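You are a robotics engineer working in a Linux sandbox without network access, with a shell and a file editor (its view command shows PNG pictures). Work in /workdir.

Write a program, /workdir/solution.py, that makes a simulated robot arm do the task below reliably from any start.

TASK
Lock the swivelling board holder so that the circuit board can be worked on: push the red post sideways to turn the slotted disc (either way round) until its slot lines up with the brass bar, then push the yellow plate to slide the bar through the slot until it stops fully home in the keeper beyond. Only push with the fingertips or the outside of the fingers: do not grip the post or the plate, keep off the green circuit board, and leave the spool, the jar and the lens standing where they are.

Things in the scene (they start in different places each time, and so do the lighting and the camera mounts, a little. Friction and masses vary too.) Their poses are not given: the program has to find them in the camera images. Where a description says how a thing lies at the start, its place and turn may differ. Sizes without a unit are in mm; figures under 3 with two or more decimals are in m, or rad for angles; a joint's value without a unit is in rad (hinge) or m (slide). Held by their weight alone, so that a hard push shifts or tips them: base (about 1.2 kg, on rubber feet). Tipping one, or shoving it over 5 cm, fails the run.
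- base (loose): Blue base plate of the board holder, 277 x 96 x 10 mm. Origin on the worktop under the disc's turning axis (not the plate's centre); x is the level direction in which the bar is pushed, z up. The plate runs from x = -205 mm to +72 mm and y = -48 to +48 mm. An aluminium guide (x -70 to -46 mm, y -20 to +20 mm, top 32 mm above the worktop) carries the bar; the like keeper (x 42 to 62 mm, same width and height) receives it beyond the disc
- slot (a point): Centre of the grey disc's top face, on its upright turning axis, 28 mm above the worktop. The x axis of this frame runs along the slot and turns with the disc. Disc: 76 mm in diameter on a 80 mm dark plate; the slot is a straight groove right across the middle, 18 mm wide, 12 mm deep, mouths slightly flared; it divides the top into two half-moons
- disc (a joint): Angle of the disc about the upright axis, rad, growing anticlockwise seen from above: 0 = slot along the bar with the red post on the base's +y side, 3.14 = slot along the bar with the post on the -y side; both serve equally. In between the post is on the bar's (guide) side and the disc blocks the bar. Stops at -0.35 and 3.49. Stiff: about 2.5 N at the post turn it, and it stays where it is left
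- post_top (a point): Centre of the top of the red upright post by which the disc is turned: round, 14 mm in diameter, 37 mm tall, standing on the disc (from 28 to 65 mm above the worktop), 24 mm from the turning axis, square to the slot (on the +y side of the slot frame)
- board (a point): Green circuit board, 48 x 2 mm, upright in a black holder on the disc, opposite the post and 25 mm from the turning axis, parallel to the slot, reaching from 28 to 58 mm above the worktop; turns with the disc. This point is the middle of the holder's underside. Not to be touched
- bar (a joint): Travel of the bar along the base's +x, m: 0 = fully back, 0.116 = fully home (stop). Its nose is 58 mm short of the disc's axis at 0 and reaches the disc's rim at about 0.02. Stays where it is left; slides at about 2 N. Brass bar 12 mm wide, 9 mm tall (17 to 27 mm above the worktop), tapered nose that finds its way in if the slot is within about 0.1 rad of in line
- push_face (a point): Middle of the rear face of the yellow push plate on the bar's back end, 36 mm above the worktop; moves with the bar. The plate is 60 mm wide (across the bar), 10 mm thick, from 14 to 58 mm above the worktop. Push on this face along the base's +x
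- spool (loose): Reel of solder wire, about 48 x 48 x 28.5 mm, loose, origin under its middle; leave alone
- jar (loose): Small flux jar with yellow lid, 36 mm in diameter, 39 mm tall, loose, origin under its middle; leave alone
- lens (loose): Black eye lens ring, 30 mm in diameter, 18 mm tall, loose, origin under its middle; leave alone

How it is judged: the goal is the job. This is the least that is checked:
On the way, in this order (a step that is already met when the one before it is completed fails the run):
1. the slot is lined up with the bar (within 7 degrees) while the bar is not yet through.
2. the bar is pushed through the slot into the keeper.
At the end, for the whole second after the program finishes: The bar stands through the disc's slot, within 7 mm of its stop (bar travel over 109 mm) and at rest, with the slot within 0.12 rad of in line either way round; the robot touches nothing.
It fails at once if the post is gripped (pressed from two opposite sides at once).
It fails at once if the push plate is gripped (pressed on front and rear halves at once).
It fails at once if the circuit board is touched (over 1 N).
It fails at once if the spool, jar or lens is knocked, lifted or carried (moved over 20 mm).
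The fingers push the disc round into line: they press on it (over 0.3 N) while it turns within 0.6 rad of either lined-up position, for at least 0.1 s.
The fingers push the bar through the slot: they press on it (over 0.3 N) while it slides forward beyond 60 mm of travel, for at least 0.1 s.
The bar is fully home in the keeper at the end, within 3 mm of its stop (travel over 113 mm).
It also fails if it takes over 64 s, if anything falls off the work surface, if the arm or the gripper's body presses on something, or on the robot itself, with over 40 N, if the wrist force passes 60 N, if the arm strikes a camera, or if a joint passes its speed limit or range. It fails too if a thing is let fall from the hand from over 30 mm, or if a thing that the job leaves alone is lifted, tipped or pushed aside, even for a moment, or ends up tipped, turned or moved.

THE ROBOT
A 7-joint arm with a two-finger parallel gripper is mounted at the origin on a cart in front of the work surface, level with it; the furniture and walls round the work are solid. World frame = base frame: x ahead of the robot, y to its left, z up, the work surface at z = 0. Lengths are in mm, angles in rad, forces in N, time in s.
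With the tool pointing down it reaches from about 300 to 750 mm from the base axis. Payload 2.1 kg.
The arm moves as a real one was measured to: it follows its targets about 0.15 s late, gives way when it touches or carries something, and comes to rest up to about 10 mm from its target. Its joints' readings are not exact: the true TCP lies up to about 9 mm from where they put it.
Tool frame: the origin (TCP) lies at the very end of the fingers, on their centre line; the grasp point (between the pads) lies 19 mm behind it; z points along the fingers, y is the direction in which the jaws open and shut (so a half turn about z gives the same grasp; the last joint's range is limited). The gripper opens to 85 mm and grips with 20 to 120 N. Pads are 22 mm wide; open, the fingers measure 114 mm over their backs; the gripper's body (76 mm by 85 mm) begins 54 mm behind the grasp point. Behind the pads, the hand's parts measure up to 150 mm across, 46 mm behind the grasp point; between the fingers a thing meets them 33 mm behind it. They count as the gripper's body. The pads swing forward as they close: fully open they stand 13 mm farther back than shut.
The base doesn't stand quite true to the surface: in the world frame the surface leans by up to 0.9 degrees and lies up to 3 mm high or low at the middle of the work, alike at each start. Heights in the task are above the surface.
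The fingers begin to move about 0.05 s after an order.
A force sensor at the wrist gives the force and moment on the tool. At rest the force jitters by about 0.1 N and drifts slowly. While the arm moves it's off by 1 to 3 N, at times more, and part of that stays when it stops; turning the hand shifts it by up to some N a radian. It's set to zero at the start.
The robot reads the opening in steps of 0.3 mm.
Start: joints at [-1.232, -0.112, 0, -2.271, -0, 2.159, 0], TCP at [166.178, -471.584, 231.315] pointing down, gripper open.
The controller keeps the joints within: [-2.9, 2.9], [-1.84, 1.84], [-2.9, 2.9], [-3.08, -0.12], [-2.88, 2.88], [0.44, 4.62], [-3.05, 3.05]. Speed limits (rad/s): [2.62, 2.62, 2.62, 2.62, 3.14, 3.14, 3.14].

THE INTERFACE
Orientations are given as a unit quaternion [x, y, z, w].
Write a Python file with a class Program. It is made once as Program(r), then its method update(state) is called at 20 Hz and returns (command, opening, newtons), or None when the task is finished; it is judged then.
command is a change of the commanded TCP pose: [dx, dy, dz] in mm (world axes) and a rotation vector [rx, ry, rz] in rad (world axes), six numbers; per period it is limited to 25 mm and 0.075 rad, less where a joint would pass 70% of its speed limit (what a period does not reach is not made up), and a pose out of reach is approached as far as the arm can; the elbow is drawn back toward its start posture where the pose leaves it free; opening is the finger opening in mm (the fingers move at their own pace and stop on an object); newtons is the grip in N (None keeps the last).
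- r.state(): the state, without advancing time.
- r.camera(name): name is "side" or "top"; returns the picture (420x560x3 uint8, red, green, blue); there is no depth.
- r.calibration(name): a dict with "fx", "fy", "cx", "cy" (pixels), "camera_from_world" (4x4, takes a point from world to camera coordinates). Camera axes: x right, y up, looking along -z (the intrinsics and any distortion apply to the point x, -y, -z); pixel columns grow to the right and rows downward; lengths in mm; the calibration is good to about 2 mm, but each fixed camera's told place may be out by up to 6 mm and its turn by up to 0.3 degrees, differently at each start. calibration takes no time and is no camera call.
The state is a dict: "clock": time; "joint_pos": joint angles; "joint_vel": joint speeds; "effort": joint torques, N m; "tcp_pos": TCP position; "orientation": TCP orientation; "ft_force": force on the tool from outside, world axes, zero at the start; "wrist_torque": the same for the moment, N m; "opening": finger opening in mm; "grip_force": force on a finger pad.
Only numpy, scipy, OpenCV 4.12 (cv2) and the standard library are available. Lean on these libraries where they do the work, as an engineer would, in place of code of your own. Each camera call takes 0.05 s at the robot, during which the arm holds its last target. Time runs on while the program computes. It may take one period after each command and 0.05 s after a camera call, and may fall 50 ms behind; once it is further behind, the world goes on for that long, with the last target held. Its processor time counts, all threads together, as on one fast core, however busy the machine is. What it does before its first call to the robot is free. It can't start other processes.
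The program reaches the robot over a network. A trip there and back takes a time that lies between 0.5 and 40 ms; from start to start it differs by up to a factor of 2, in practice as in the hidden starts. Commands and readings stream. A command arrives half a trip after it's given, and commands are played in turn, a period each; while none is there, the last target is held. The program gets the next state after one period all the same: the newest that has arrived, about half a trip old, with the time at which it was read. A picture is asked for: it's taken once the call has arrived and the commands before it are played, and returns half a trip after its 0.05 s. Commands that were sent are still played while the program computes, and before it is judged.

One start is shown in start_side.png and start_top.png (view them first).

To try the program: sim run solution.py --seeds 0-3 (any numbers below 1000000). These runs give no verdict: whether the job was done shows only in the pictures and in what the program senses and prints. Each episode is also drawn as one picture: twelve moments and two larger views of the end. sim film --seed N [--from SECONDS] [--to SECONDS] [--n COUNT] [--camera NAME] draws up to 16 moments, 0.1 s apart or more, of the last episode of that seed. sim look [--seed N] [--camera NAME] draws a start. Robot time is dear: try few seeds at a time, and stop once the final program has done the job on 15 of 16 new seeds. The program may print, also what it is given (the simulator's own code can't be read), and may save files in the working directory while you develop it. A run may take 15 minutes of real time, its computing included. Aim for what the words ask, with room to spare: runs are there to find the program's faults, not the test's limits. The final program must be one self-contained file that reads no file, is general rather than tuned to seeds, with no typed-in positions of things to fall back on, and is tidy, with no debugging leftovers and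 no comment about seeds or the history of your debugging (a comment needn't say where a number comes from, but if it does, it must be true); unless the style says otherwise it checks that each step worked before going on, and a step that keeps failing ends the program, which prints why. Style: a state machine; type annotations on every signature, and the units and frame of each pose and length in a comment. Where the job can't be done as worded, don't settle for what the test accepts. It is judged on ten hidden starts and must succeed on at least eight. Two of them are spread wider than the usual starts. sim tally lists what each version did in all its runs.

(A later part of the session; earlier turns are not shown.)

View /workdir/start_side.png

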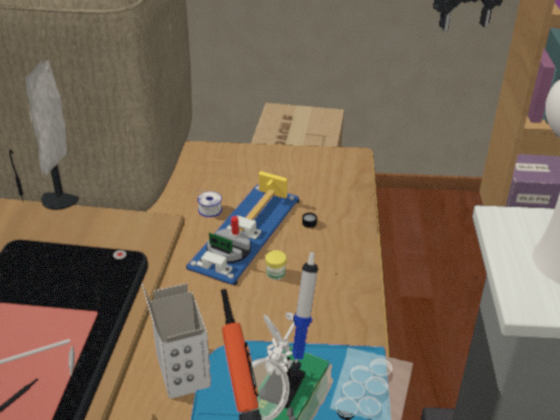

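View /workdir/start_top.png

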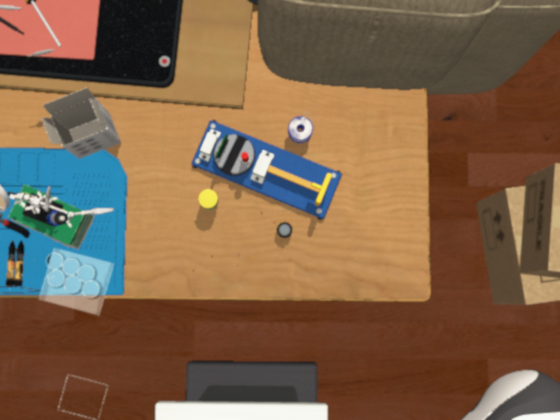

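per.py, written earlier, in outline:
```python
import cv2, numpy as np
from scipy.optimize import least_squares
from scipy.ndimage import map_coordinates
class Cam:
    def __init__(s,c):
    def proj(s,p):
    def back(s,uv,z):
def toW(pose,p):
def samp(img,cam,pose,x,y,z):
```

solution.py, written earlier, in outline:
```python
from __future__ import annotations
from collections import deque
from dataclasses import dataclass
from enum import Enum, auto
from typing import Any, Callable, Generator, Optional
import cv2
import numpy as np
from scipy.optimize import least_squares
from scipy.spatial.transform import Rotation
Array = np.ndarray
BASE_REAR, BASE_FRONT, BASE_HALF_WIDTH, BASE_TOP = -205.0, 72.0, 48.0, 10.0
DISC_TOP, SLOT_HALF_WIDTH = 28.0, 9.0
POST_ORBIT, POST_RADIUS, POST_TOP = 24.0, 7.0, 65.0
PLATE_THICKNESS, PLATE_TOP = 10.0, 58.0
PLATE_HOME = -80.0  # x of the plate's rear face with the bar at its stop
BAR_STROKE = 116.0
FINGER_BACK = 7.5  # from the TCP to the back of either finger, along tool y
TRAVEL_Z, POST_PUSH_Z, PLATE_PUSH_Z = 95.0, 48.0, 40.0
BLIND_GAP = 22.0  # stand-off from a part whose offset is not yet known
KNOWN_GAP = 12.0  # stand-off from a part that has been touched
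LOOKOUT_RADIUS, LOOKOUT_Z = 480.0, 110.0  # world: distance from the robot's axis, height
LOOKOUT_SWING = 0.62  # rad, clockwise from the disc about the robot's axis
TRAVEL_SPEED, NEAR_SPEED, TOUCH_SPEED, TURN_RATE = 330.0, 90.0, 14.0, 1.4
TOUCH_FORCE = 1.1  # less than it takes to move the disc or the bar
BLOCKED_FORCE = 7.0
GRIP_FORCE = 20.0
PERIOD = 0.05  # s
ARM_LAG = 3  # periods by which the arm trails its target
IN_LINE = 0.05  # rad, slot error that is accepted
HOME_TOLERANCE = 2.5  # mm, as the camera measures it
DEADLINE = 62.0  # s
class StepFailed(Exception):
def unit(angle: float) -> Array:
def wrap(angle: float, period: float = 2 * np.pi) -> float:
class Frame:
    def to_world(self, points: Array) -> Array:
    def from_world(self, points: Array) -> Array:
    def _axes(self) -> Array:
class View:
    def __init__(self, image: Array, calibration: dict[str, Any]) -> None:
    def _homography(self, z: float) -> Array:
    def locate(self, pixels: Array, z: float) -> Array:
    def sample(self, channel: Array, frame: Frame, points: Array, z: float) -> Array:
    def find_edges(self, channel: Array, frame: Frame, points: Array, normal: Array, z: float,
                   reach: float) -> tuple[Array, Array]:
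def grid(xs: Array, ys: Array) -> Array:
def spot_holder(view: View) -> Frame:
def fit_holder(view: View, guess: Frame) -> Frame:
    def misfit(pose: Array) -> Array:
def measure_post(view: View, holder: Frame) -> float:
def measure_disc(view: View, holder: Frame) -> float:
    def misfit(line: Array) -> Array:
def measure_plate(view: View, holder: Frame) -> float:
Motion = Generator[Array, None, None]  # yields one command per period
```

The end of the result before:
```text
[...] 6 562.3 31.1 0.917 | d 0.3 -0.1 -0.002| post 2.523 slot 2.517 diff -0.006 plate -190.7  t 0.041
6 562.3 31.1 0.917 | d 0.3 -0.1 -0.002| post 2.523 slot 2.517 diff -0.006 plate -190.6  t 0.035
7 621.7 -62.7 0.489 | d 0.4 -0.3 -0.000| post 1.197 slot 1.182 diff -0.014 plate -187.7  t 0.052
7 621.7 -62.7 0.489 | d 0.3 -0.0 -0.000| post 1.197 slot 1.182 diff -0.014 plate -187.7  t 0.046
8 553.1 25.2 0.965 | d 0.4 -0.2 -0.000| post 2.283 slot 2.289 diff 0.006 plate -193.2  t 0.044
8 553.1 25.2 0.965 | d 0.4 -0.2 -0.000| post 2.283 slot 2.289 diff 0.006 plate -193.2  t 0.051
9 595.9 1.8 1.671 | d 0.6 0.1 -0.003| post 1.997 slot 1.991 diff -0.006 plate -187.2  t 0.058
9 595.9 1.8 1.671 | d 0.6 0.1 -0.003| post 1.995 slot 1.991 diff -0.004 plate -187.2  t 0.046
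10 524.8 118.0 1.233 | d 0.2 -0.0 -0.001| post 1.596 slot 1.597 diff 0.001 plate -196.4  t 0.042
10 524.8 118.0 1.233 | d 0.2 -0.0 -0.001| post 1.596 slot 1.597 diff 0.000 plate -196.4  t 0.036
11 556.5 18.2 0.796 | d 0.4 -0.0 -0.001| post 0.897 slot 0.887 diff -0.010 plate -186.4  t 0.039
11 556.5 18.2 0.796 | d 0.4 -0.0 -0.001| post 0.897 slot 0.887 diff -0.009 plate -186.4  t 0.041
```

```bash
cd /workdir; cat > wrap.txt <<'E'

import pickle, time
_P=Program
class Program(_P):
    def __init__(s,r):
        super().__init__(r); s._log=[]; s._pics=[]; s._last=None
    def look(s):
        v=super().look(); s._pics.append(v.image); return v
    def update(s,st):
        out=super().update(st)
        s._log.append((s.state.name,st,s.arm.goal.copy(),s.arm._trim.copy(),s.offset.copy(),s.holder.x,s.holder.y,s.holder.yaw,s.arm.goal_yaw))
        if s.state!=s._last:
            s._last=s.state
            print('%5.1f %-12s disc %.3f aim %.2f pushed %s plate %.1f off %s holder %.1f %.1f %.3f'%(st['clock'],s.state.name,s.disc,s.aim,s.pushed_to and round(s.pushed_to,3),s.plate,s.offset.round(1),s.holder.x,s.holder.y,s.holder.yaw))
        if out is None:
            pickle.dump((s._log,s._pics,s.calibration),open('/workdir/logs/%d.pkl'%time.time_ns(),'wb'))
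        return out
E
mkdir -p logs; cat solution.py wrap.txt > dbg.py; sim run dbg.py --seeds 2-3
cat > pl.py <<'E'
import pickle,sys,glob,numpy as np,cv2
import solution as S
f=sorted(glob.glob('logs/*.pkl'))[int(sys.argv[1])]
log,pics,cal=pickle.load(open(f,'rb'))
t=np.array([l[1]['clock'] for l in log]);H=S.Frame(*log[-1][5:8]);A=H._axes()
pos=np.array([np.r_[H.from_world(l[1]['tcp_pos'][:2]),l[1]['tcp_pos'][2]] for l in log])
goal=np.array([np.r_[H.from_world(l[2][:2]),l[2][2]] for l in log])
F=np.array([np.r_[A@l[1]['ft_force'][:2],l[1]['ft_force'][2]] for l in log])
err=pos-np.r_[goal[:1].repeat(4,0),goal[:-4]]
im=np.full((1000,1800,3),255,np.uint8);X=(t/t[-1]*1790).astype(int)
for k,(Y,lo,hi,g) in enumerate([(pos,-240,120,40),(err,-12,12,2),(F,-10,6,1)]):
    y=lambda v:(k*333+330-(np.clip(v,lo,hi)-lo)/(hi-lo)*325).astype(int)
    for v in np.arange(lo,hi+.1,g): cv2.line(im,(0,int(y(np.array(v)))),(1800,int(y(np.array(v)))),(120,)*3 if v==0 else (225,)*3); cv2.putText(im,'%d'%v,(0,int(y(np.array(v)))),0,.35,(0,0,0))
    for j,c in enumerate([(0,0,255),(0,160,0),(255,0,0)]): cv2.polylines(im,[np.c_[X,y(Y[:,j])].astype(np.int32)],False,c,1,cv2.LINE_AA)
for i in range(1,len(log)):
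    if log[i][0]!=log[i-1][0]: cv2.line(im,(X[i],0),(X[i],1000),(0,0,0)); cv2.putText(im,'%s %.1f'%(log[i][0],t[i]),(X[i],12),0,.4,(0,0,0))
cv2.imwrite('pics/pl.png',im)
E
python3 pl.py 0
```

View /workdir/pics/pl.png

```text
seed 2: ran (36.17 s)
  peaks (forces smoothed over 0.04 s; joint_speed as a share of its limit): {'wrist_N': 6.84, 'joint_speed': 0.54}
  printed:
      0.0 FIND_HOLDER  disc 0.000 aim 0.00 pushed None plate 0.0 off [0. 0.] holder 0.0 0.0 0.000
      0.0 TOUCH_PLATE  disc 1.766 aim 3.14 pushed None plate -189.3 off [0. 0.] holder 592.5 -16.0 0.940
      7.2 TOUCH_POST   disc 1.766 aim 3.14 pushed None plate -189.3 off [-9.7  0. ] holder 592.5 -16.0 0.940
     13.1 TURN_DISC    disc 1.766 aim 3.14 pushed None plate -189.3 off [-9.7  1.8] holder 592.5 -16.0 0.940
     16.5 CHECK_DISC   disc 1.766 aim 3.14 pushed 3.201 plate -189.3 off [-9.7  1.8] holder 592.5 -16.0 0.940
     18.1 PUSH_BAR     disc 3.140 aim 3.14 pushed None plate -189.3 off [-8.2  1.8] holder 592.5 -16.0 0.940
     29.4 CHECK_BAR    disc 3.140 aim 3.14 pushed None plate -189.3 off [-8.2  1.8] holder 592.5 -16.0 0.940
    CHECK_BAR failed: too little of the base plate's outline can be seen.
    CHECK_BAR failed: too little of the base plate's outline can be seen.
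    CHECK_BAR failed: too little of the base plate's outline can be seen.
    CHECK_BAR failed: too little of the base plate's outline can be seen.
    CHECK_BAR failed: too little of the base plate's outline can be seen.
    Stopped: CHECK_BAR has not worked in 5 tries.
     34.9 FAILED       disc 3.140 aim 3.14 pushed None plate -189.3 off [-8.2  1.8] holder 592.5 -16.0 0.940
seed 3: ran (61.06 s)
  peaks (forces smoothed over 0.04 s; joint_speed as a share of its limit): {'wrist_N': 20.24, 'joint_speed': 0.3}
  printed:
      0.0 FIND_HOLDER  disc 0.000 aim 0.00 pushed None plate 0.0 off [0. 0.] holder 0.0 0.0 0.000
      0.0 TOUCH_PLATE  disc 0.785 aim 0.00 pushed None plate -192.9 off [0. 0.] holder 550.0 -10.3 1.519
      7.6 TOUCH_POST   disc 0.785 aim 0.00 pushed None plate -192.9 off [-4.2  0. ] holder 550.0 -10.3 1.519
     12.3 TURN_DISC    disc 0.785 aim 0.00 pushed None plate -192.9 off [-4.3 -4.9] holder 550.0 -10.3 1.519
     14.7 CHECK_DISC   disc 0.785 aim 0.00 pushed -0.143 plate -192.9 off [-4.3 -4.9] holder 550.0 -10.3 1.519
     16.1 NUDGE_DISC   disc -0.077 aim 0.00 pushed None plate -192.9 off [-2.7 -5.1] holder 550.0 -10.3 1.519
    NUDGE_DISC failed: the fingers came down on something.
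     22.7 TURN_DISC    disc -0.077 aim 0.00 pushed None plate -192.9 off [-2.7 -5.1] holder 550.0 -10.3 1.519
     24.4 CHECK_DISC   disc -0.077 aim 0.00 pushed 0.037 plate -192.9 off [-2.7 -5.1] holder 550.0 -10.3 1.519
     26.1 TOUCH_POST   disc 0.608 aim 0.00 pushed None plate -192.9 off [ 2.2 -1.6] holder 550.0 -10.3 1.519
     32.7 TURN_DISC    disc 0.608 aim 0.00 pushed None plate -192.9 off [ 1.1 -5.4] holder 550.0 -10.3 1.519
     34.8 CHECK_DISC   disc 0.608 aim 0.00 pushed -0.111 plate -192.9 off [ 1.1 -5.4] holder 550.0 -10.3 1.519
     36.3 NUDGE_DISC   disc -0.258 aim 0.00 pushed None plate -192.9 off [-2.3 -4.5] holder 550.0 -10.3 1.519
     41.2 TURN_DISC    disc -0.258 aim 0.00 pushed None plate -192.9 off [-2.3 -4.5] holder 550.0 -10.3 1.519
     43.0 CHECK_DISC   disc -0.258 aim 0.00 pushed 0.03 plate -192.9 off [-2.3 -4.5] holder 550.0 -10.3 1.519
     44.7 TOUCH_POST   disc 0.570 aim 0.00 pushed None plate -192.9 off [ 2.8 -1.3] holder 550.0 -10.3 1.519
     51.3 TURN_DISC    disc 0.570 aim 0.00 pushed None plate -192.9 off [ 1.5 -3.7] holder 550.0 -10.3 1.519
     53.3 CHECK_DISC   disc 0.570 aim 0.00 pushed -0.014 plate -192.9 off [ 1.5 -3.7] holder 550.0 -10.3 1.519
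     54.8 NUDGE_DISC   disc -0.208 aim 0.00 pushed None plate -192.9 off [-3.  -2.7] holder 550.0 -10.3 1.519
    Stopped: TURN_DISC has not worked in 5 tries.
     59.7 FAILED       disc -0.208 aim 0.00 pushed None plate -192.9 off [-3.  -2.7] holder 550.0 -10.3 1.519
seed 2 drawn, picture: /workdir/pics/film_15_2.png
seed 3 drawn, picture: /workdir/pics/film_15_3.png
2 run
```

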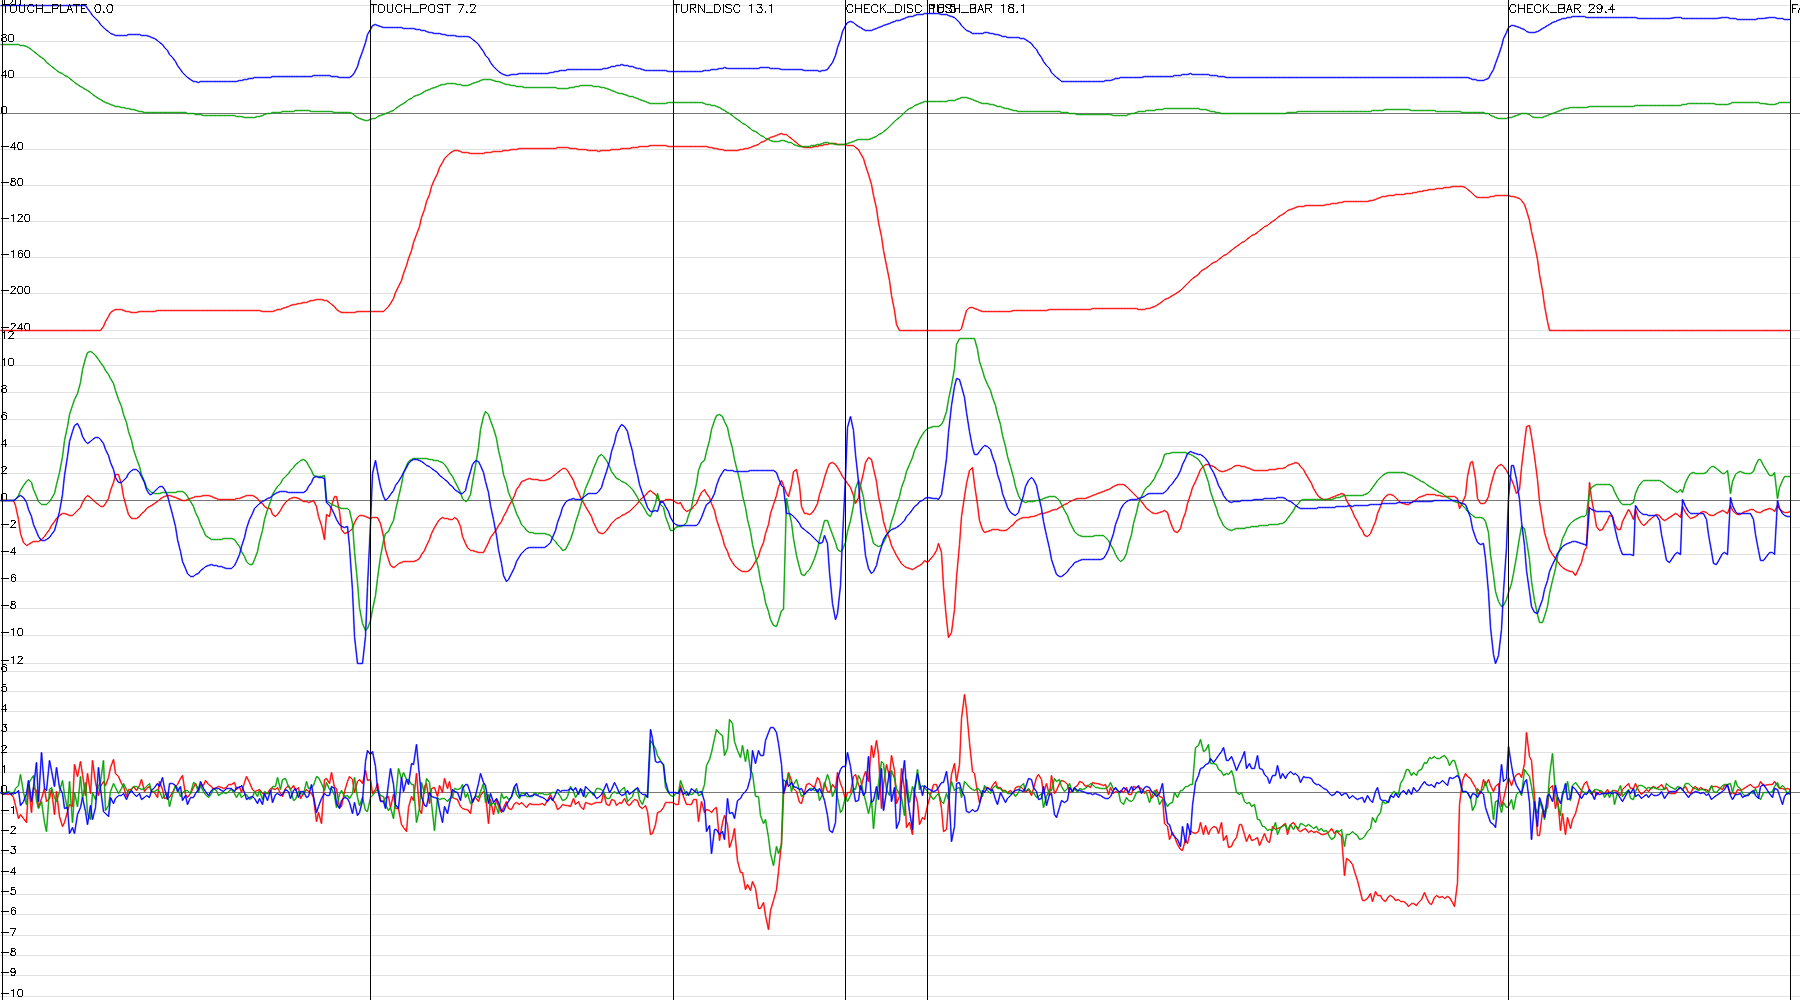

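```bash
cd /workdir; cat > kin.py <<'E'
import numpy as np,pickle,glob
from scipy.spatial.transform import Rotation as R
DH=[(0,333,0),(0,0,-1),(0,316,1),(82.5,0,1),(-82.5,384,-1),(0,0,1),(88,0,1)]
def fk(q,L=107+155.):
    T=np.eye(4);o=[];z=[]
    for (a,d,al),t in zip(DH,q):
        ca,sa=np.cos(al*np.pi/2),np.sin(al*np.pi/2);c,s=np.cos(t),np.sin(t)
        T=T@np.array([[c,-s,0,a],[s*ca,c*ca,-sa,-d*sa],[s*sa,c*sa,ca,d*ca],[0,0,0,1]]);o.append(T[:3,3]);z.append(T[:3,2])
    p=T[:3,3]+L*T[:3,2];o=np.array(o);z=np.array(z)
    return p,T[:3,:3],np.r_[np.cross(z,p-o).T,z.T]
if __name__=='__main__':
    import cv2
    log,_,_=pickle.load(open(sorted(glob.glob('logs/*.pkl'))[0],'rb'))
    for l in log[::150]:
        p,Rm,J=fk(l[1]['joint_pos']);print((p-l[1]['tcp_pos']).round(2),(R.from_matrix(Rm).inv()*R.from_quat(l[1]['orientation'])).as_rotvec().round(3),l[1]['joint_pos'].round(2))
    E=[];V=[]
    for i,l in enumerate(log):
        m=log[max(i-3,0)];p,Rm,J=fk(l[1]['joint_pos'])
        e=np.r_[m[2]+m[3]-l[1]['tcp_pos'],(R.from_euler('xz',[np.pi,m[8]])*R.from_quat(l[1]['orientation']).inv()).as_rotvec()]
        E.append(np.linalg.solve(J[:,[0,1,3,4,5,6]],e));V.append(l[1]['joint_vel'][[0,1,3,4,5,6]])
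    E=np.array(E);V=np.array(V);n=560
    im=np.full((1200,1800,3),255,np.uint8);X=(np.arange(n)*1800/n)
    for j in range(6):
        cv2.line(im,(0,j*200+100),(1800,j*200+100),(150,)*3)
        cv2.polylines(im,[np.c_[X,j*200+100-np.clip(E[:n,j]/.02,-1,1)*100].astype(np.int32)],False,(0,0,255),1,cv2.LINE_AA)
        cv2.polylines(im,[np.c_[X,j*200+100-np.clip(V[:n,j]/.1,-1,1)*100].astype(np.int32)],False,(255,0,0),1,cv2.LINE_AA)
    cv2.imwrite('pics/j.png',im)
E
python3 kin.py
cat > z2.py <<'E'
import pickle,numpy as np,cv2
from per import *
log,pics,cal,pose=pickle.load(open('data/ex.pkl','rb'))
o=[]
for k in (1,3,6):
    tag,a,b,st=pics[k];uv=Cam(cal['side']).proj(st['tcp_pos'])
    c=cv2.getRectSubPix(b,(60,60),tuple(map(float,uv-(0,15))));c=((c/255.)**.55*255).astype(np.uint8);o.append(cv2.resize(c,None,fx=9,fy=9,interpolation=cv2.INTER_CUBIC)[...,::-1])
cv2.imwrite('pics/f.png',np.hstack(o))
E
python3 z2.py; python3 pl.py 1
```

View /workdir/pics/j.png

View /workdir/pics/f.png

View /workdir/pics/pl.png

```text
[ 0.00e+00 -1.00e-02  1.84e+01] [0. 0. 0.] [-1.23 -0.11  0.   -2.27 -0.    2.16  0.  ]
[-0.08  0.21 18.4 ] [ 0. -0.  0.] [-0.44  0.12  0.06 -2.39 -0.03  2.52  0.31]
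[-0.29  0.21 18.4 ] [ 0. -0.  0.] [-0.23  0.45  0.14 -2.03 -0.12  2.49  0.69]
[ 0.17 -0.05 18.4 ] [ 0. -0.  0.] [-0.39  0.25  0.02 -2.39 -0.01  2.63  0.21]
[ 0.45  0.16 18.39] [ 0. -0.  0.] [-0.32  0.13 -0.09 -2.37 -0.01  2.48  0.21]
```

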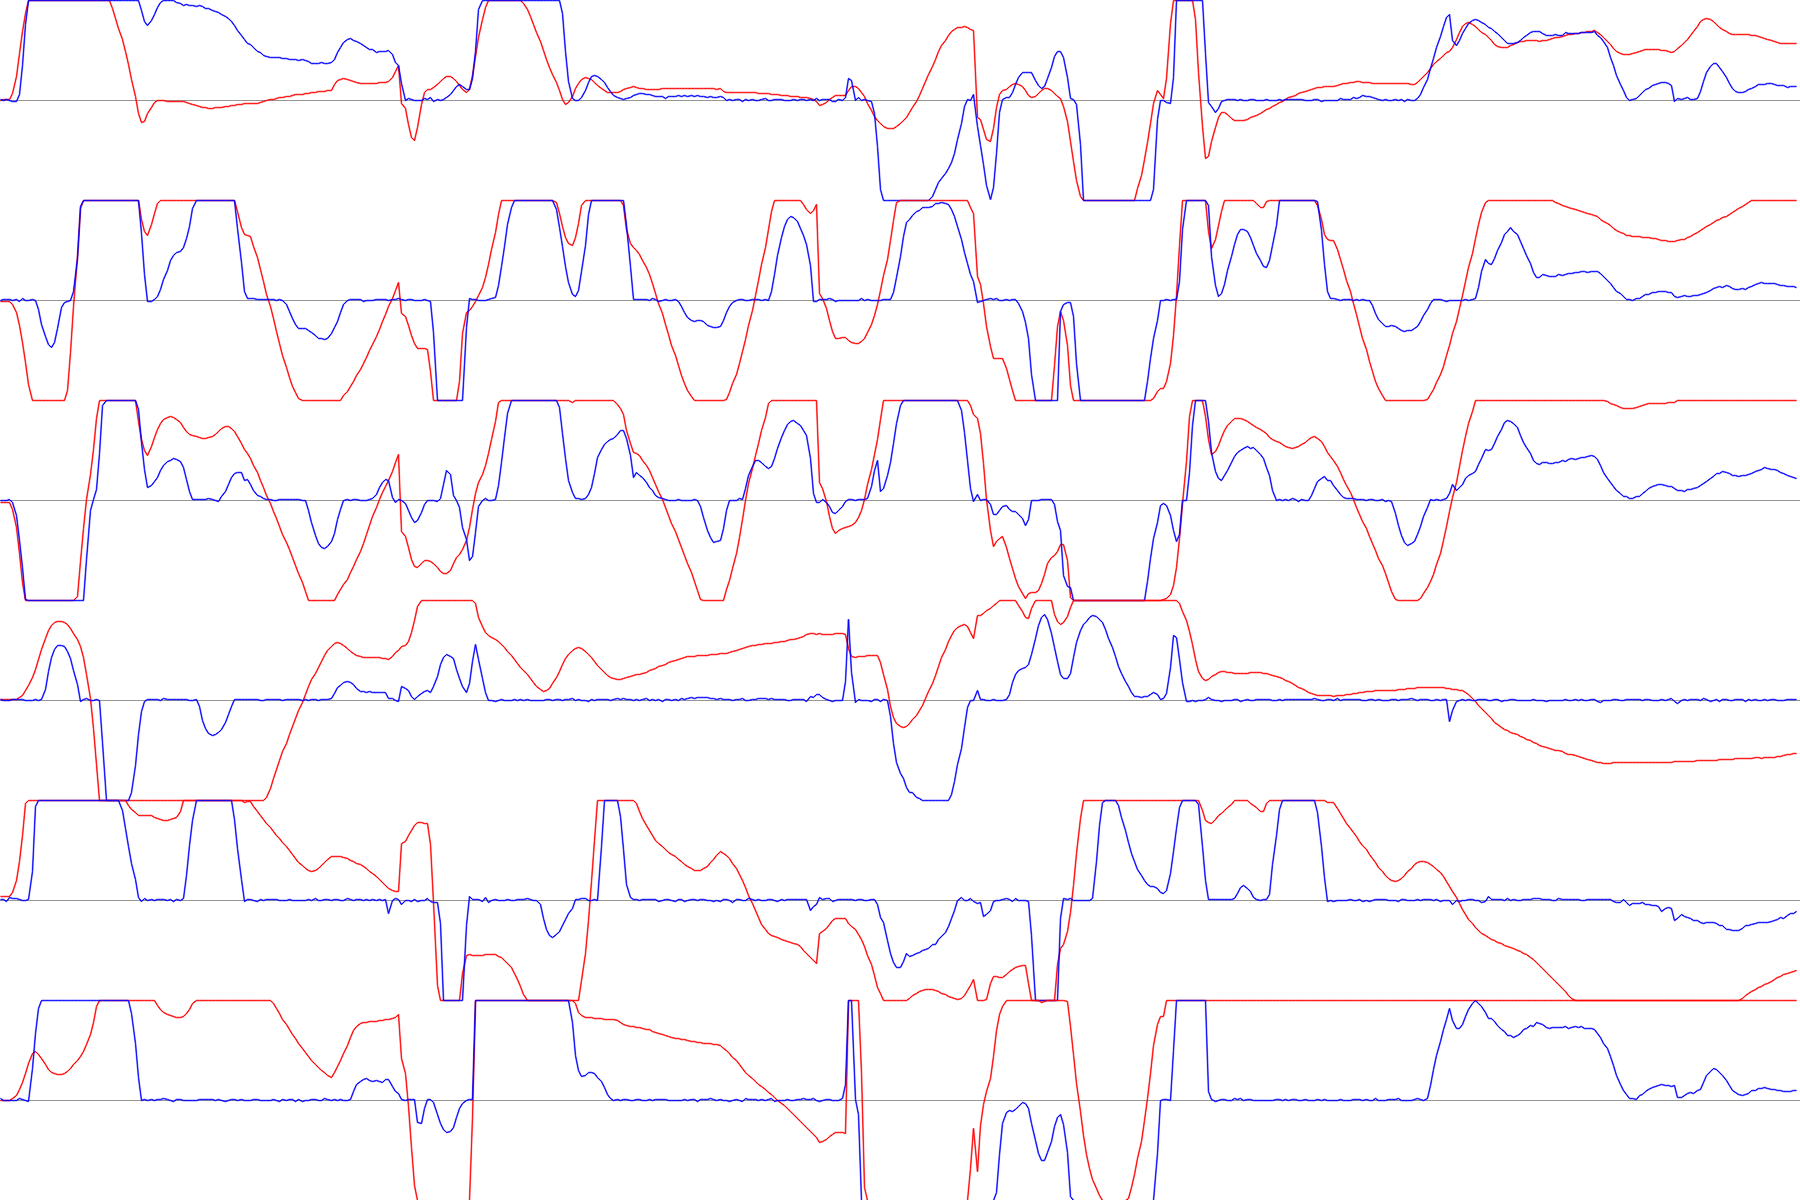

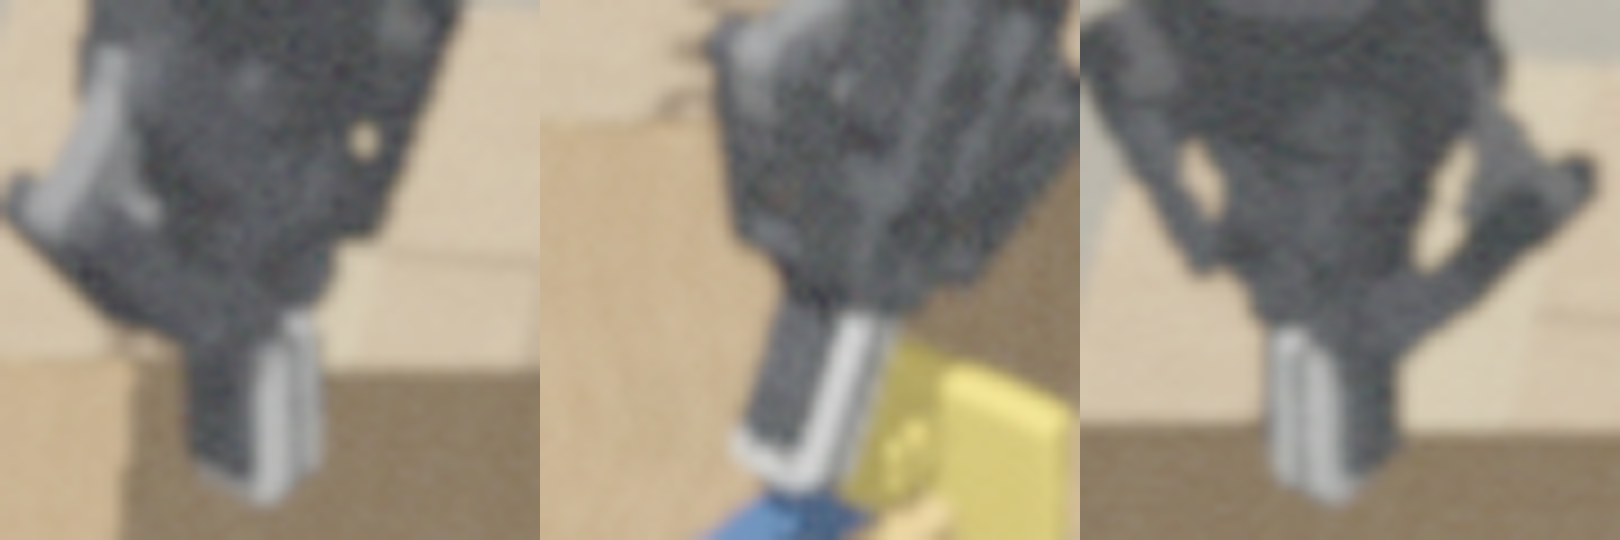

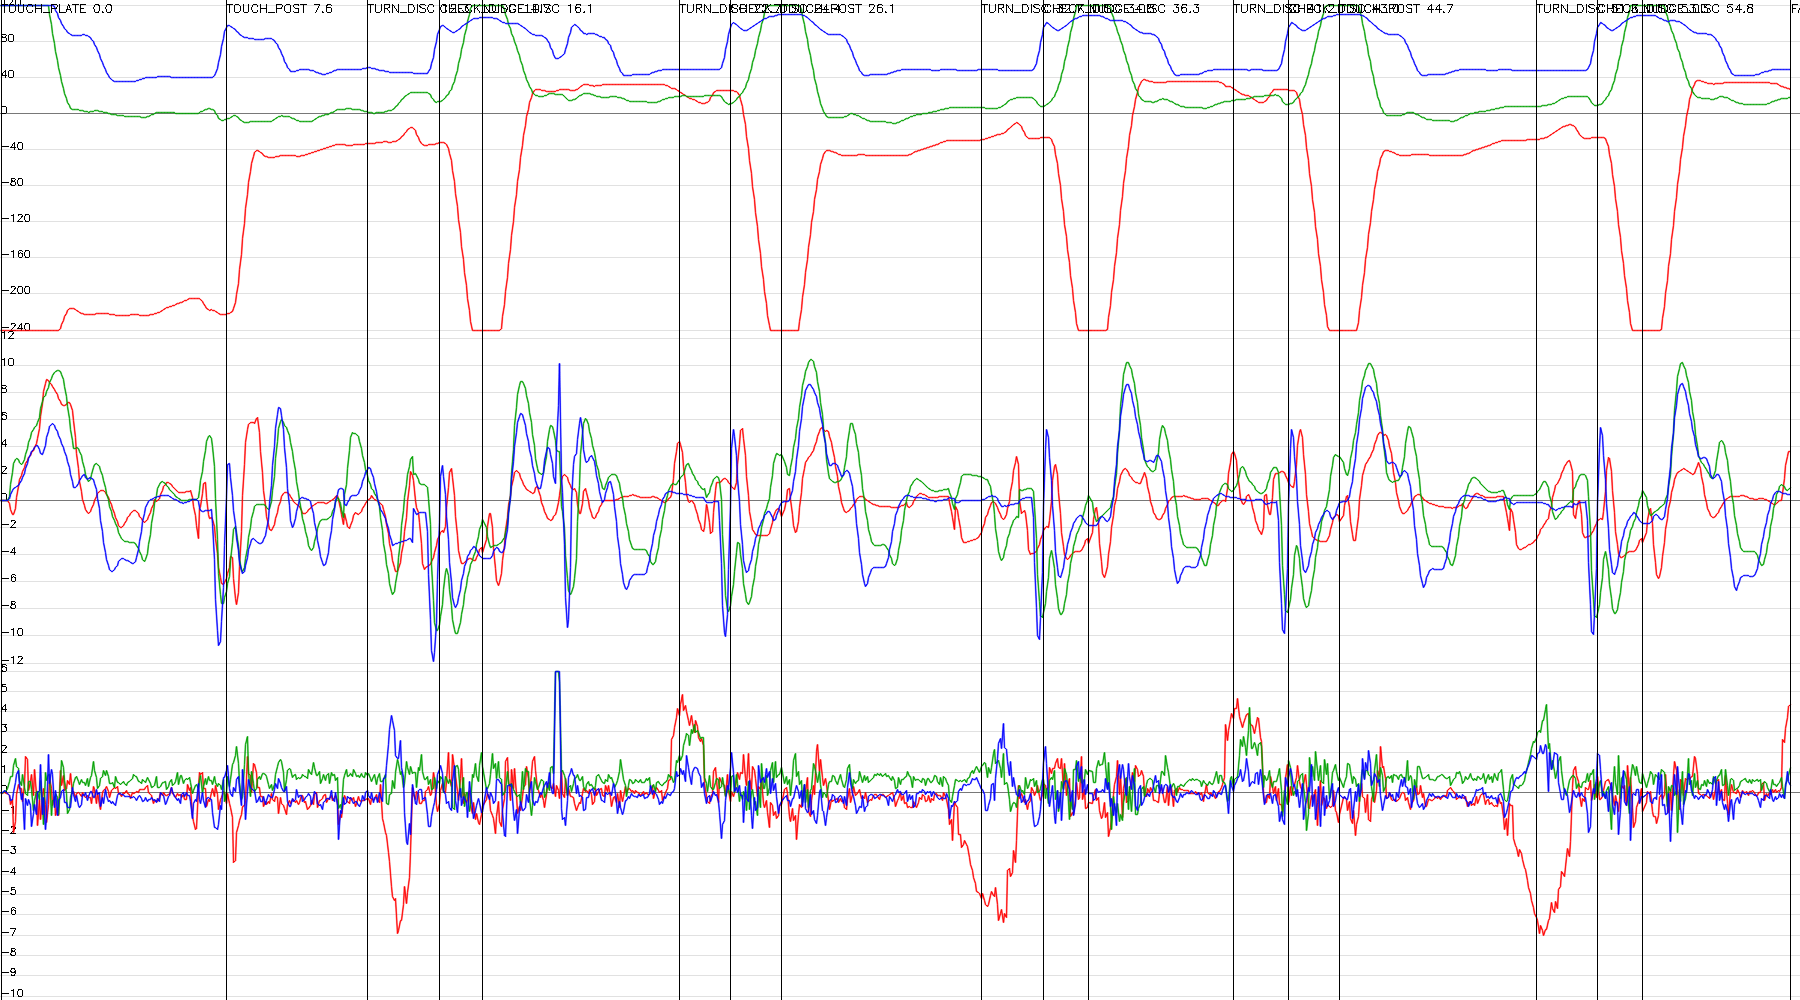

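```bash
cd /workdir; sed -i 's/L=107+155\./L=280.4/' kin.py; cat > fit.py <<'E'
from kin import *
import cv2
from scipy.optimize import least_squares
np.set_printoptions(precision=4,suppress=True,linewidth=200)
im=np.full((800,1750,3),255,np.uint8)
for fi,f in enumerate(sorted(glob.glob('logs/*.pkl'))[:2]):
    log,_,_=pickle.load(open(f,'rb'))
    Q=np.array([l[1]['joint_pos'] for l in log]);V=np.array([l[1]['joint_vel'] for l in log]);t=np.array([l[1]['clock'] for l in log])
    for kn in (0.02,0.05,0.1):
        q=Q[0].copy();q0=q.copy();QC=[]
        for l in log:
            Rt=R.from_euler('xz',[np.pi,l[8]])
            for it in range(3):
                p,Rm,J=fk(q);J=J.copy();J[:3]/=1000;Ji=np.linalg.pinv(J)
                q=q+Ji@np.r_[(l[2]+l[3]-p)/1000,(Rt*R.from_matrix(Rm).inv()).as_rotvec()]
                if it==0:q+=kn*(np.eye(7)-Ji@J)@(q0-q)
            QC.append(q.copy())
        QC=np.array(QC)
        for d in (1,2):
            E=QC[:-d]-Q[d:];W=V[d:];res=[]
            for j in range(7):
                F=lambda x:np.sign(E[:,j]-x[2])*np.clip(abs(E[:,j]-x[2])-x[0],0,None)/x[1]-W[:,j]
                r=least_squares(F,[.005,.1,0],loss='soft_l1',f_scale=.01);res.append(np.r_[r.x,np.abs(r.fun).mean()])
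                if kn==.05 and d==1:
                    for e,w in zip(E[:,j],W[:,j]): cv2.circle(im,(int(j*250+125+np.clip(e/.05,-1,1)*120),int(fi*400+200-np.clip(w/.3,-1,1)*195)),1,(0,0,0),-1)
            res=np.array(res).T;print(fi,kn,d,'\n',res)
cv2.imwrite('pics/j.png',im)
E
python3 fit.py
```

View /workdir/pics/j.png

View /workdir/pics/film_15_2.png

```text
0 0.02 1 
 [[ 0.0954  0.0256  0.2205  0.0183  0.1219  0.0333  0.093 ]
 [ 0.5498  0.1925  0.6986  0.2509  0.1871  0.2031  0.1183]
 [-0.2452  0.0086  0.2155  0.005  -0.1068 -0.0068  0.1128]
 [ 0.0556  0.0285  0.0441  0.0216  0.0105  0.0213  0.0529]]
0 0.02 2 
 [[ 0.096   0.025   0.2582  0.0185  0.1611  0.0333  0.2306]
 [ 0.5255  0.1467  0.6512  0.1979  0.1321  0.1524  0.059 ]
 [-0.2461  0.0079  0.2532  0.0048 -0.146  -0.0067  0.2416]
 [ 0.0567  0.0293  0.0441  0.021   0.0104  0.0215  0.1019]]
0 0.05 1 
 [[ 0.21    0.0256  0.2265  0.0183  0.1098  0.0329  0.0913]
 [ 0.1532  0.1892  0.3188  0.2506  0.2053  0.2029  0.1227]
 [-0.2104  0.0077  0.2215  0.0049 -0.0955 -0.0064  0.1103]
 [ 0.0573  0.0279  0.0441  0.0216  0.0105  0.0212  0.0517]]
0 0.05 2 
 [[ 0.1343  0.025   0.2257  0.0185  0.1171  0.0328  0.0941]
 [ 0.4172  0.1438  0.3138  0.1972  0.1464  0.1526  0.0712]
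 [-0.2527  0.0074  0.2207  0.0046 -0.1026 -0.0064  0.1085]
 [ 0.0585  0.0281  0.0441  0.0209  0.0104  0.0214  0.0637]]
0 0.1 1 
 [[ 0.1406  0.0258  0.5916  0.0182  0.1554  0.0328  0.0894]
 [ 0.4144  0.185   2.9098  0.2506  0.2281  0.2022  0.1258]
 [-0.2476  0.0073 -0.2478  0.0048 -0.1423 -0.0062  0.1095]
 [ 0.0558  0.0279  0.0434  0.0216  0.0106  0.021   0.0522]]
0 0.1 2 
 [[ 0.1407  0.025   1.6416  0.0184  3.2358  0.0327  0.0935]
 [ 0.3944  0.1412  3.3285  0.197   0.158   0.1518  0.0732]
 [-0.2487  0.0072 -1.3014  0.0046 -3.2219 -0.0062  0.1082]
 [ 0.0574  0.0279  0.0436  0.021   0.0104  0.0212  0.0642]]
1 0.02 1 
 [[ 0.2195  0.0381  0.2833  0.017   0.1733  0.03    0.1527]
 [ 0.3093  0.1751  1.0193  0.2203  2.4101  0.2412  0.3243]
 [-0.2941  0.024   0.2783  0.0049 -0.1569 -0.0107  0.2278]
 [ 0.0678  0.0363  0.0721  0.021   0.0085  0.0213  0.1366]]
1 0.02 2 
 [[ 0.2142  0.1108  0.2878  0.02    0.1692  0.0357  0.155 ]
 [ 0.2766  0.1508  1.0187  0.148   7.6616  0.1241  0.3564]
 [-0.2962  0.1005  0.2828  0.0022 -0.1546 -0.0041  0.2328]
 [ 0.0691  0.0574  0.0722  0.02    0.0085  0.0202  0.145 ]]
1 0.05 1 
 [[ 0.2163  0.0378  0.2804  0.0169  0.205   0.0307  0.1542]
 [ 0.3353  0.179   2.4188  0.2212  1.782   0.2351  0.3275]
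 [-0.3051  0.0246  0.2754  0.0049 -0.1885 -0.0108  0.2326]
 [ 0.0671  0.0363  0.0721  0.0211  0.0085  0.0211  0.1368]]
1 0.05 2 
 [[ 0.212   0.0371  0.3093  0.0192  0.487   0.0356  0.1563]
 [ 0.299   0.1329  0.6052  0.1519  0.4125  0.1243  0.36  ]
 [-0.3066  0.0246  0.3043  0.0025 -0.4717 -0.0041  0.2346]
 [ 0.0683  0.0384  0.0722  0.02    0.0085  0.0202  0.1452]]
1 0.1 1 
 [[ 0.1992  0.0376  0.3158  0.0168  0.2016  0.0308  0.1533]
 [ 0.3717  0.1812  0.6014  0.2212  3.4555  0.2334  0.3282]
 [-0.3227  0.0247  0.3108  0.0048 -0.186  -0.0111  0.233 ]
 [ 0.0663  0.0365  0.0721  0.0211  0.0085  0.021   0.137 ]]
1 0.1 2 
 [[ 0.2015  0.0361  0.3474  0.0191  0.2186  0.0357  0.1557]
 [ 0.3227  0.1368  0.5693  0.1524  0.3537  0.1243  0.3722]
 [-0.3201  0.0249  0.3424  0.0025 -0.2032 -0.0041  0.2355]
 [ 0.0672  0.0386  0.0722  0.0199  0.0085  0.0202  0.1453]]
```

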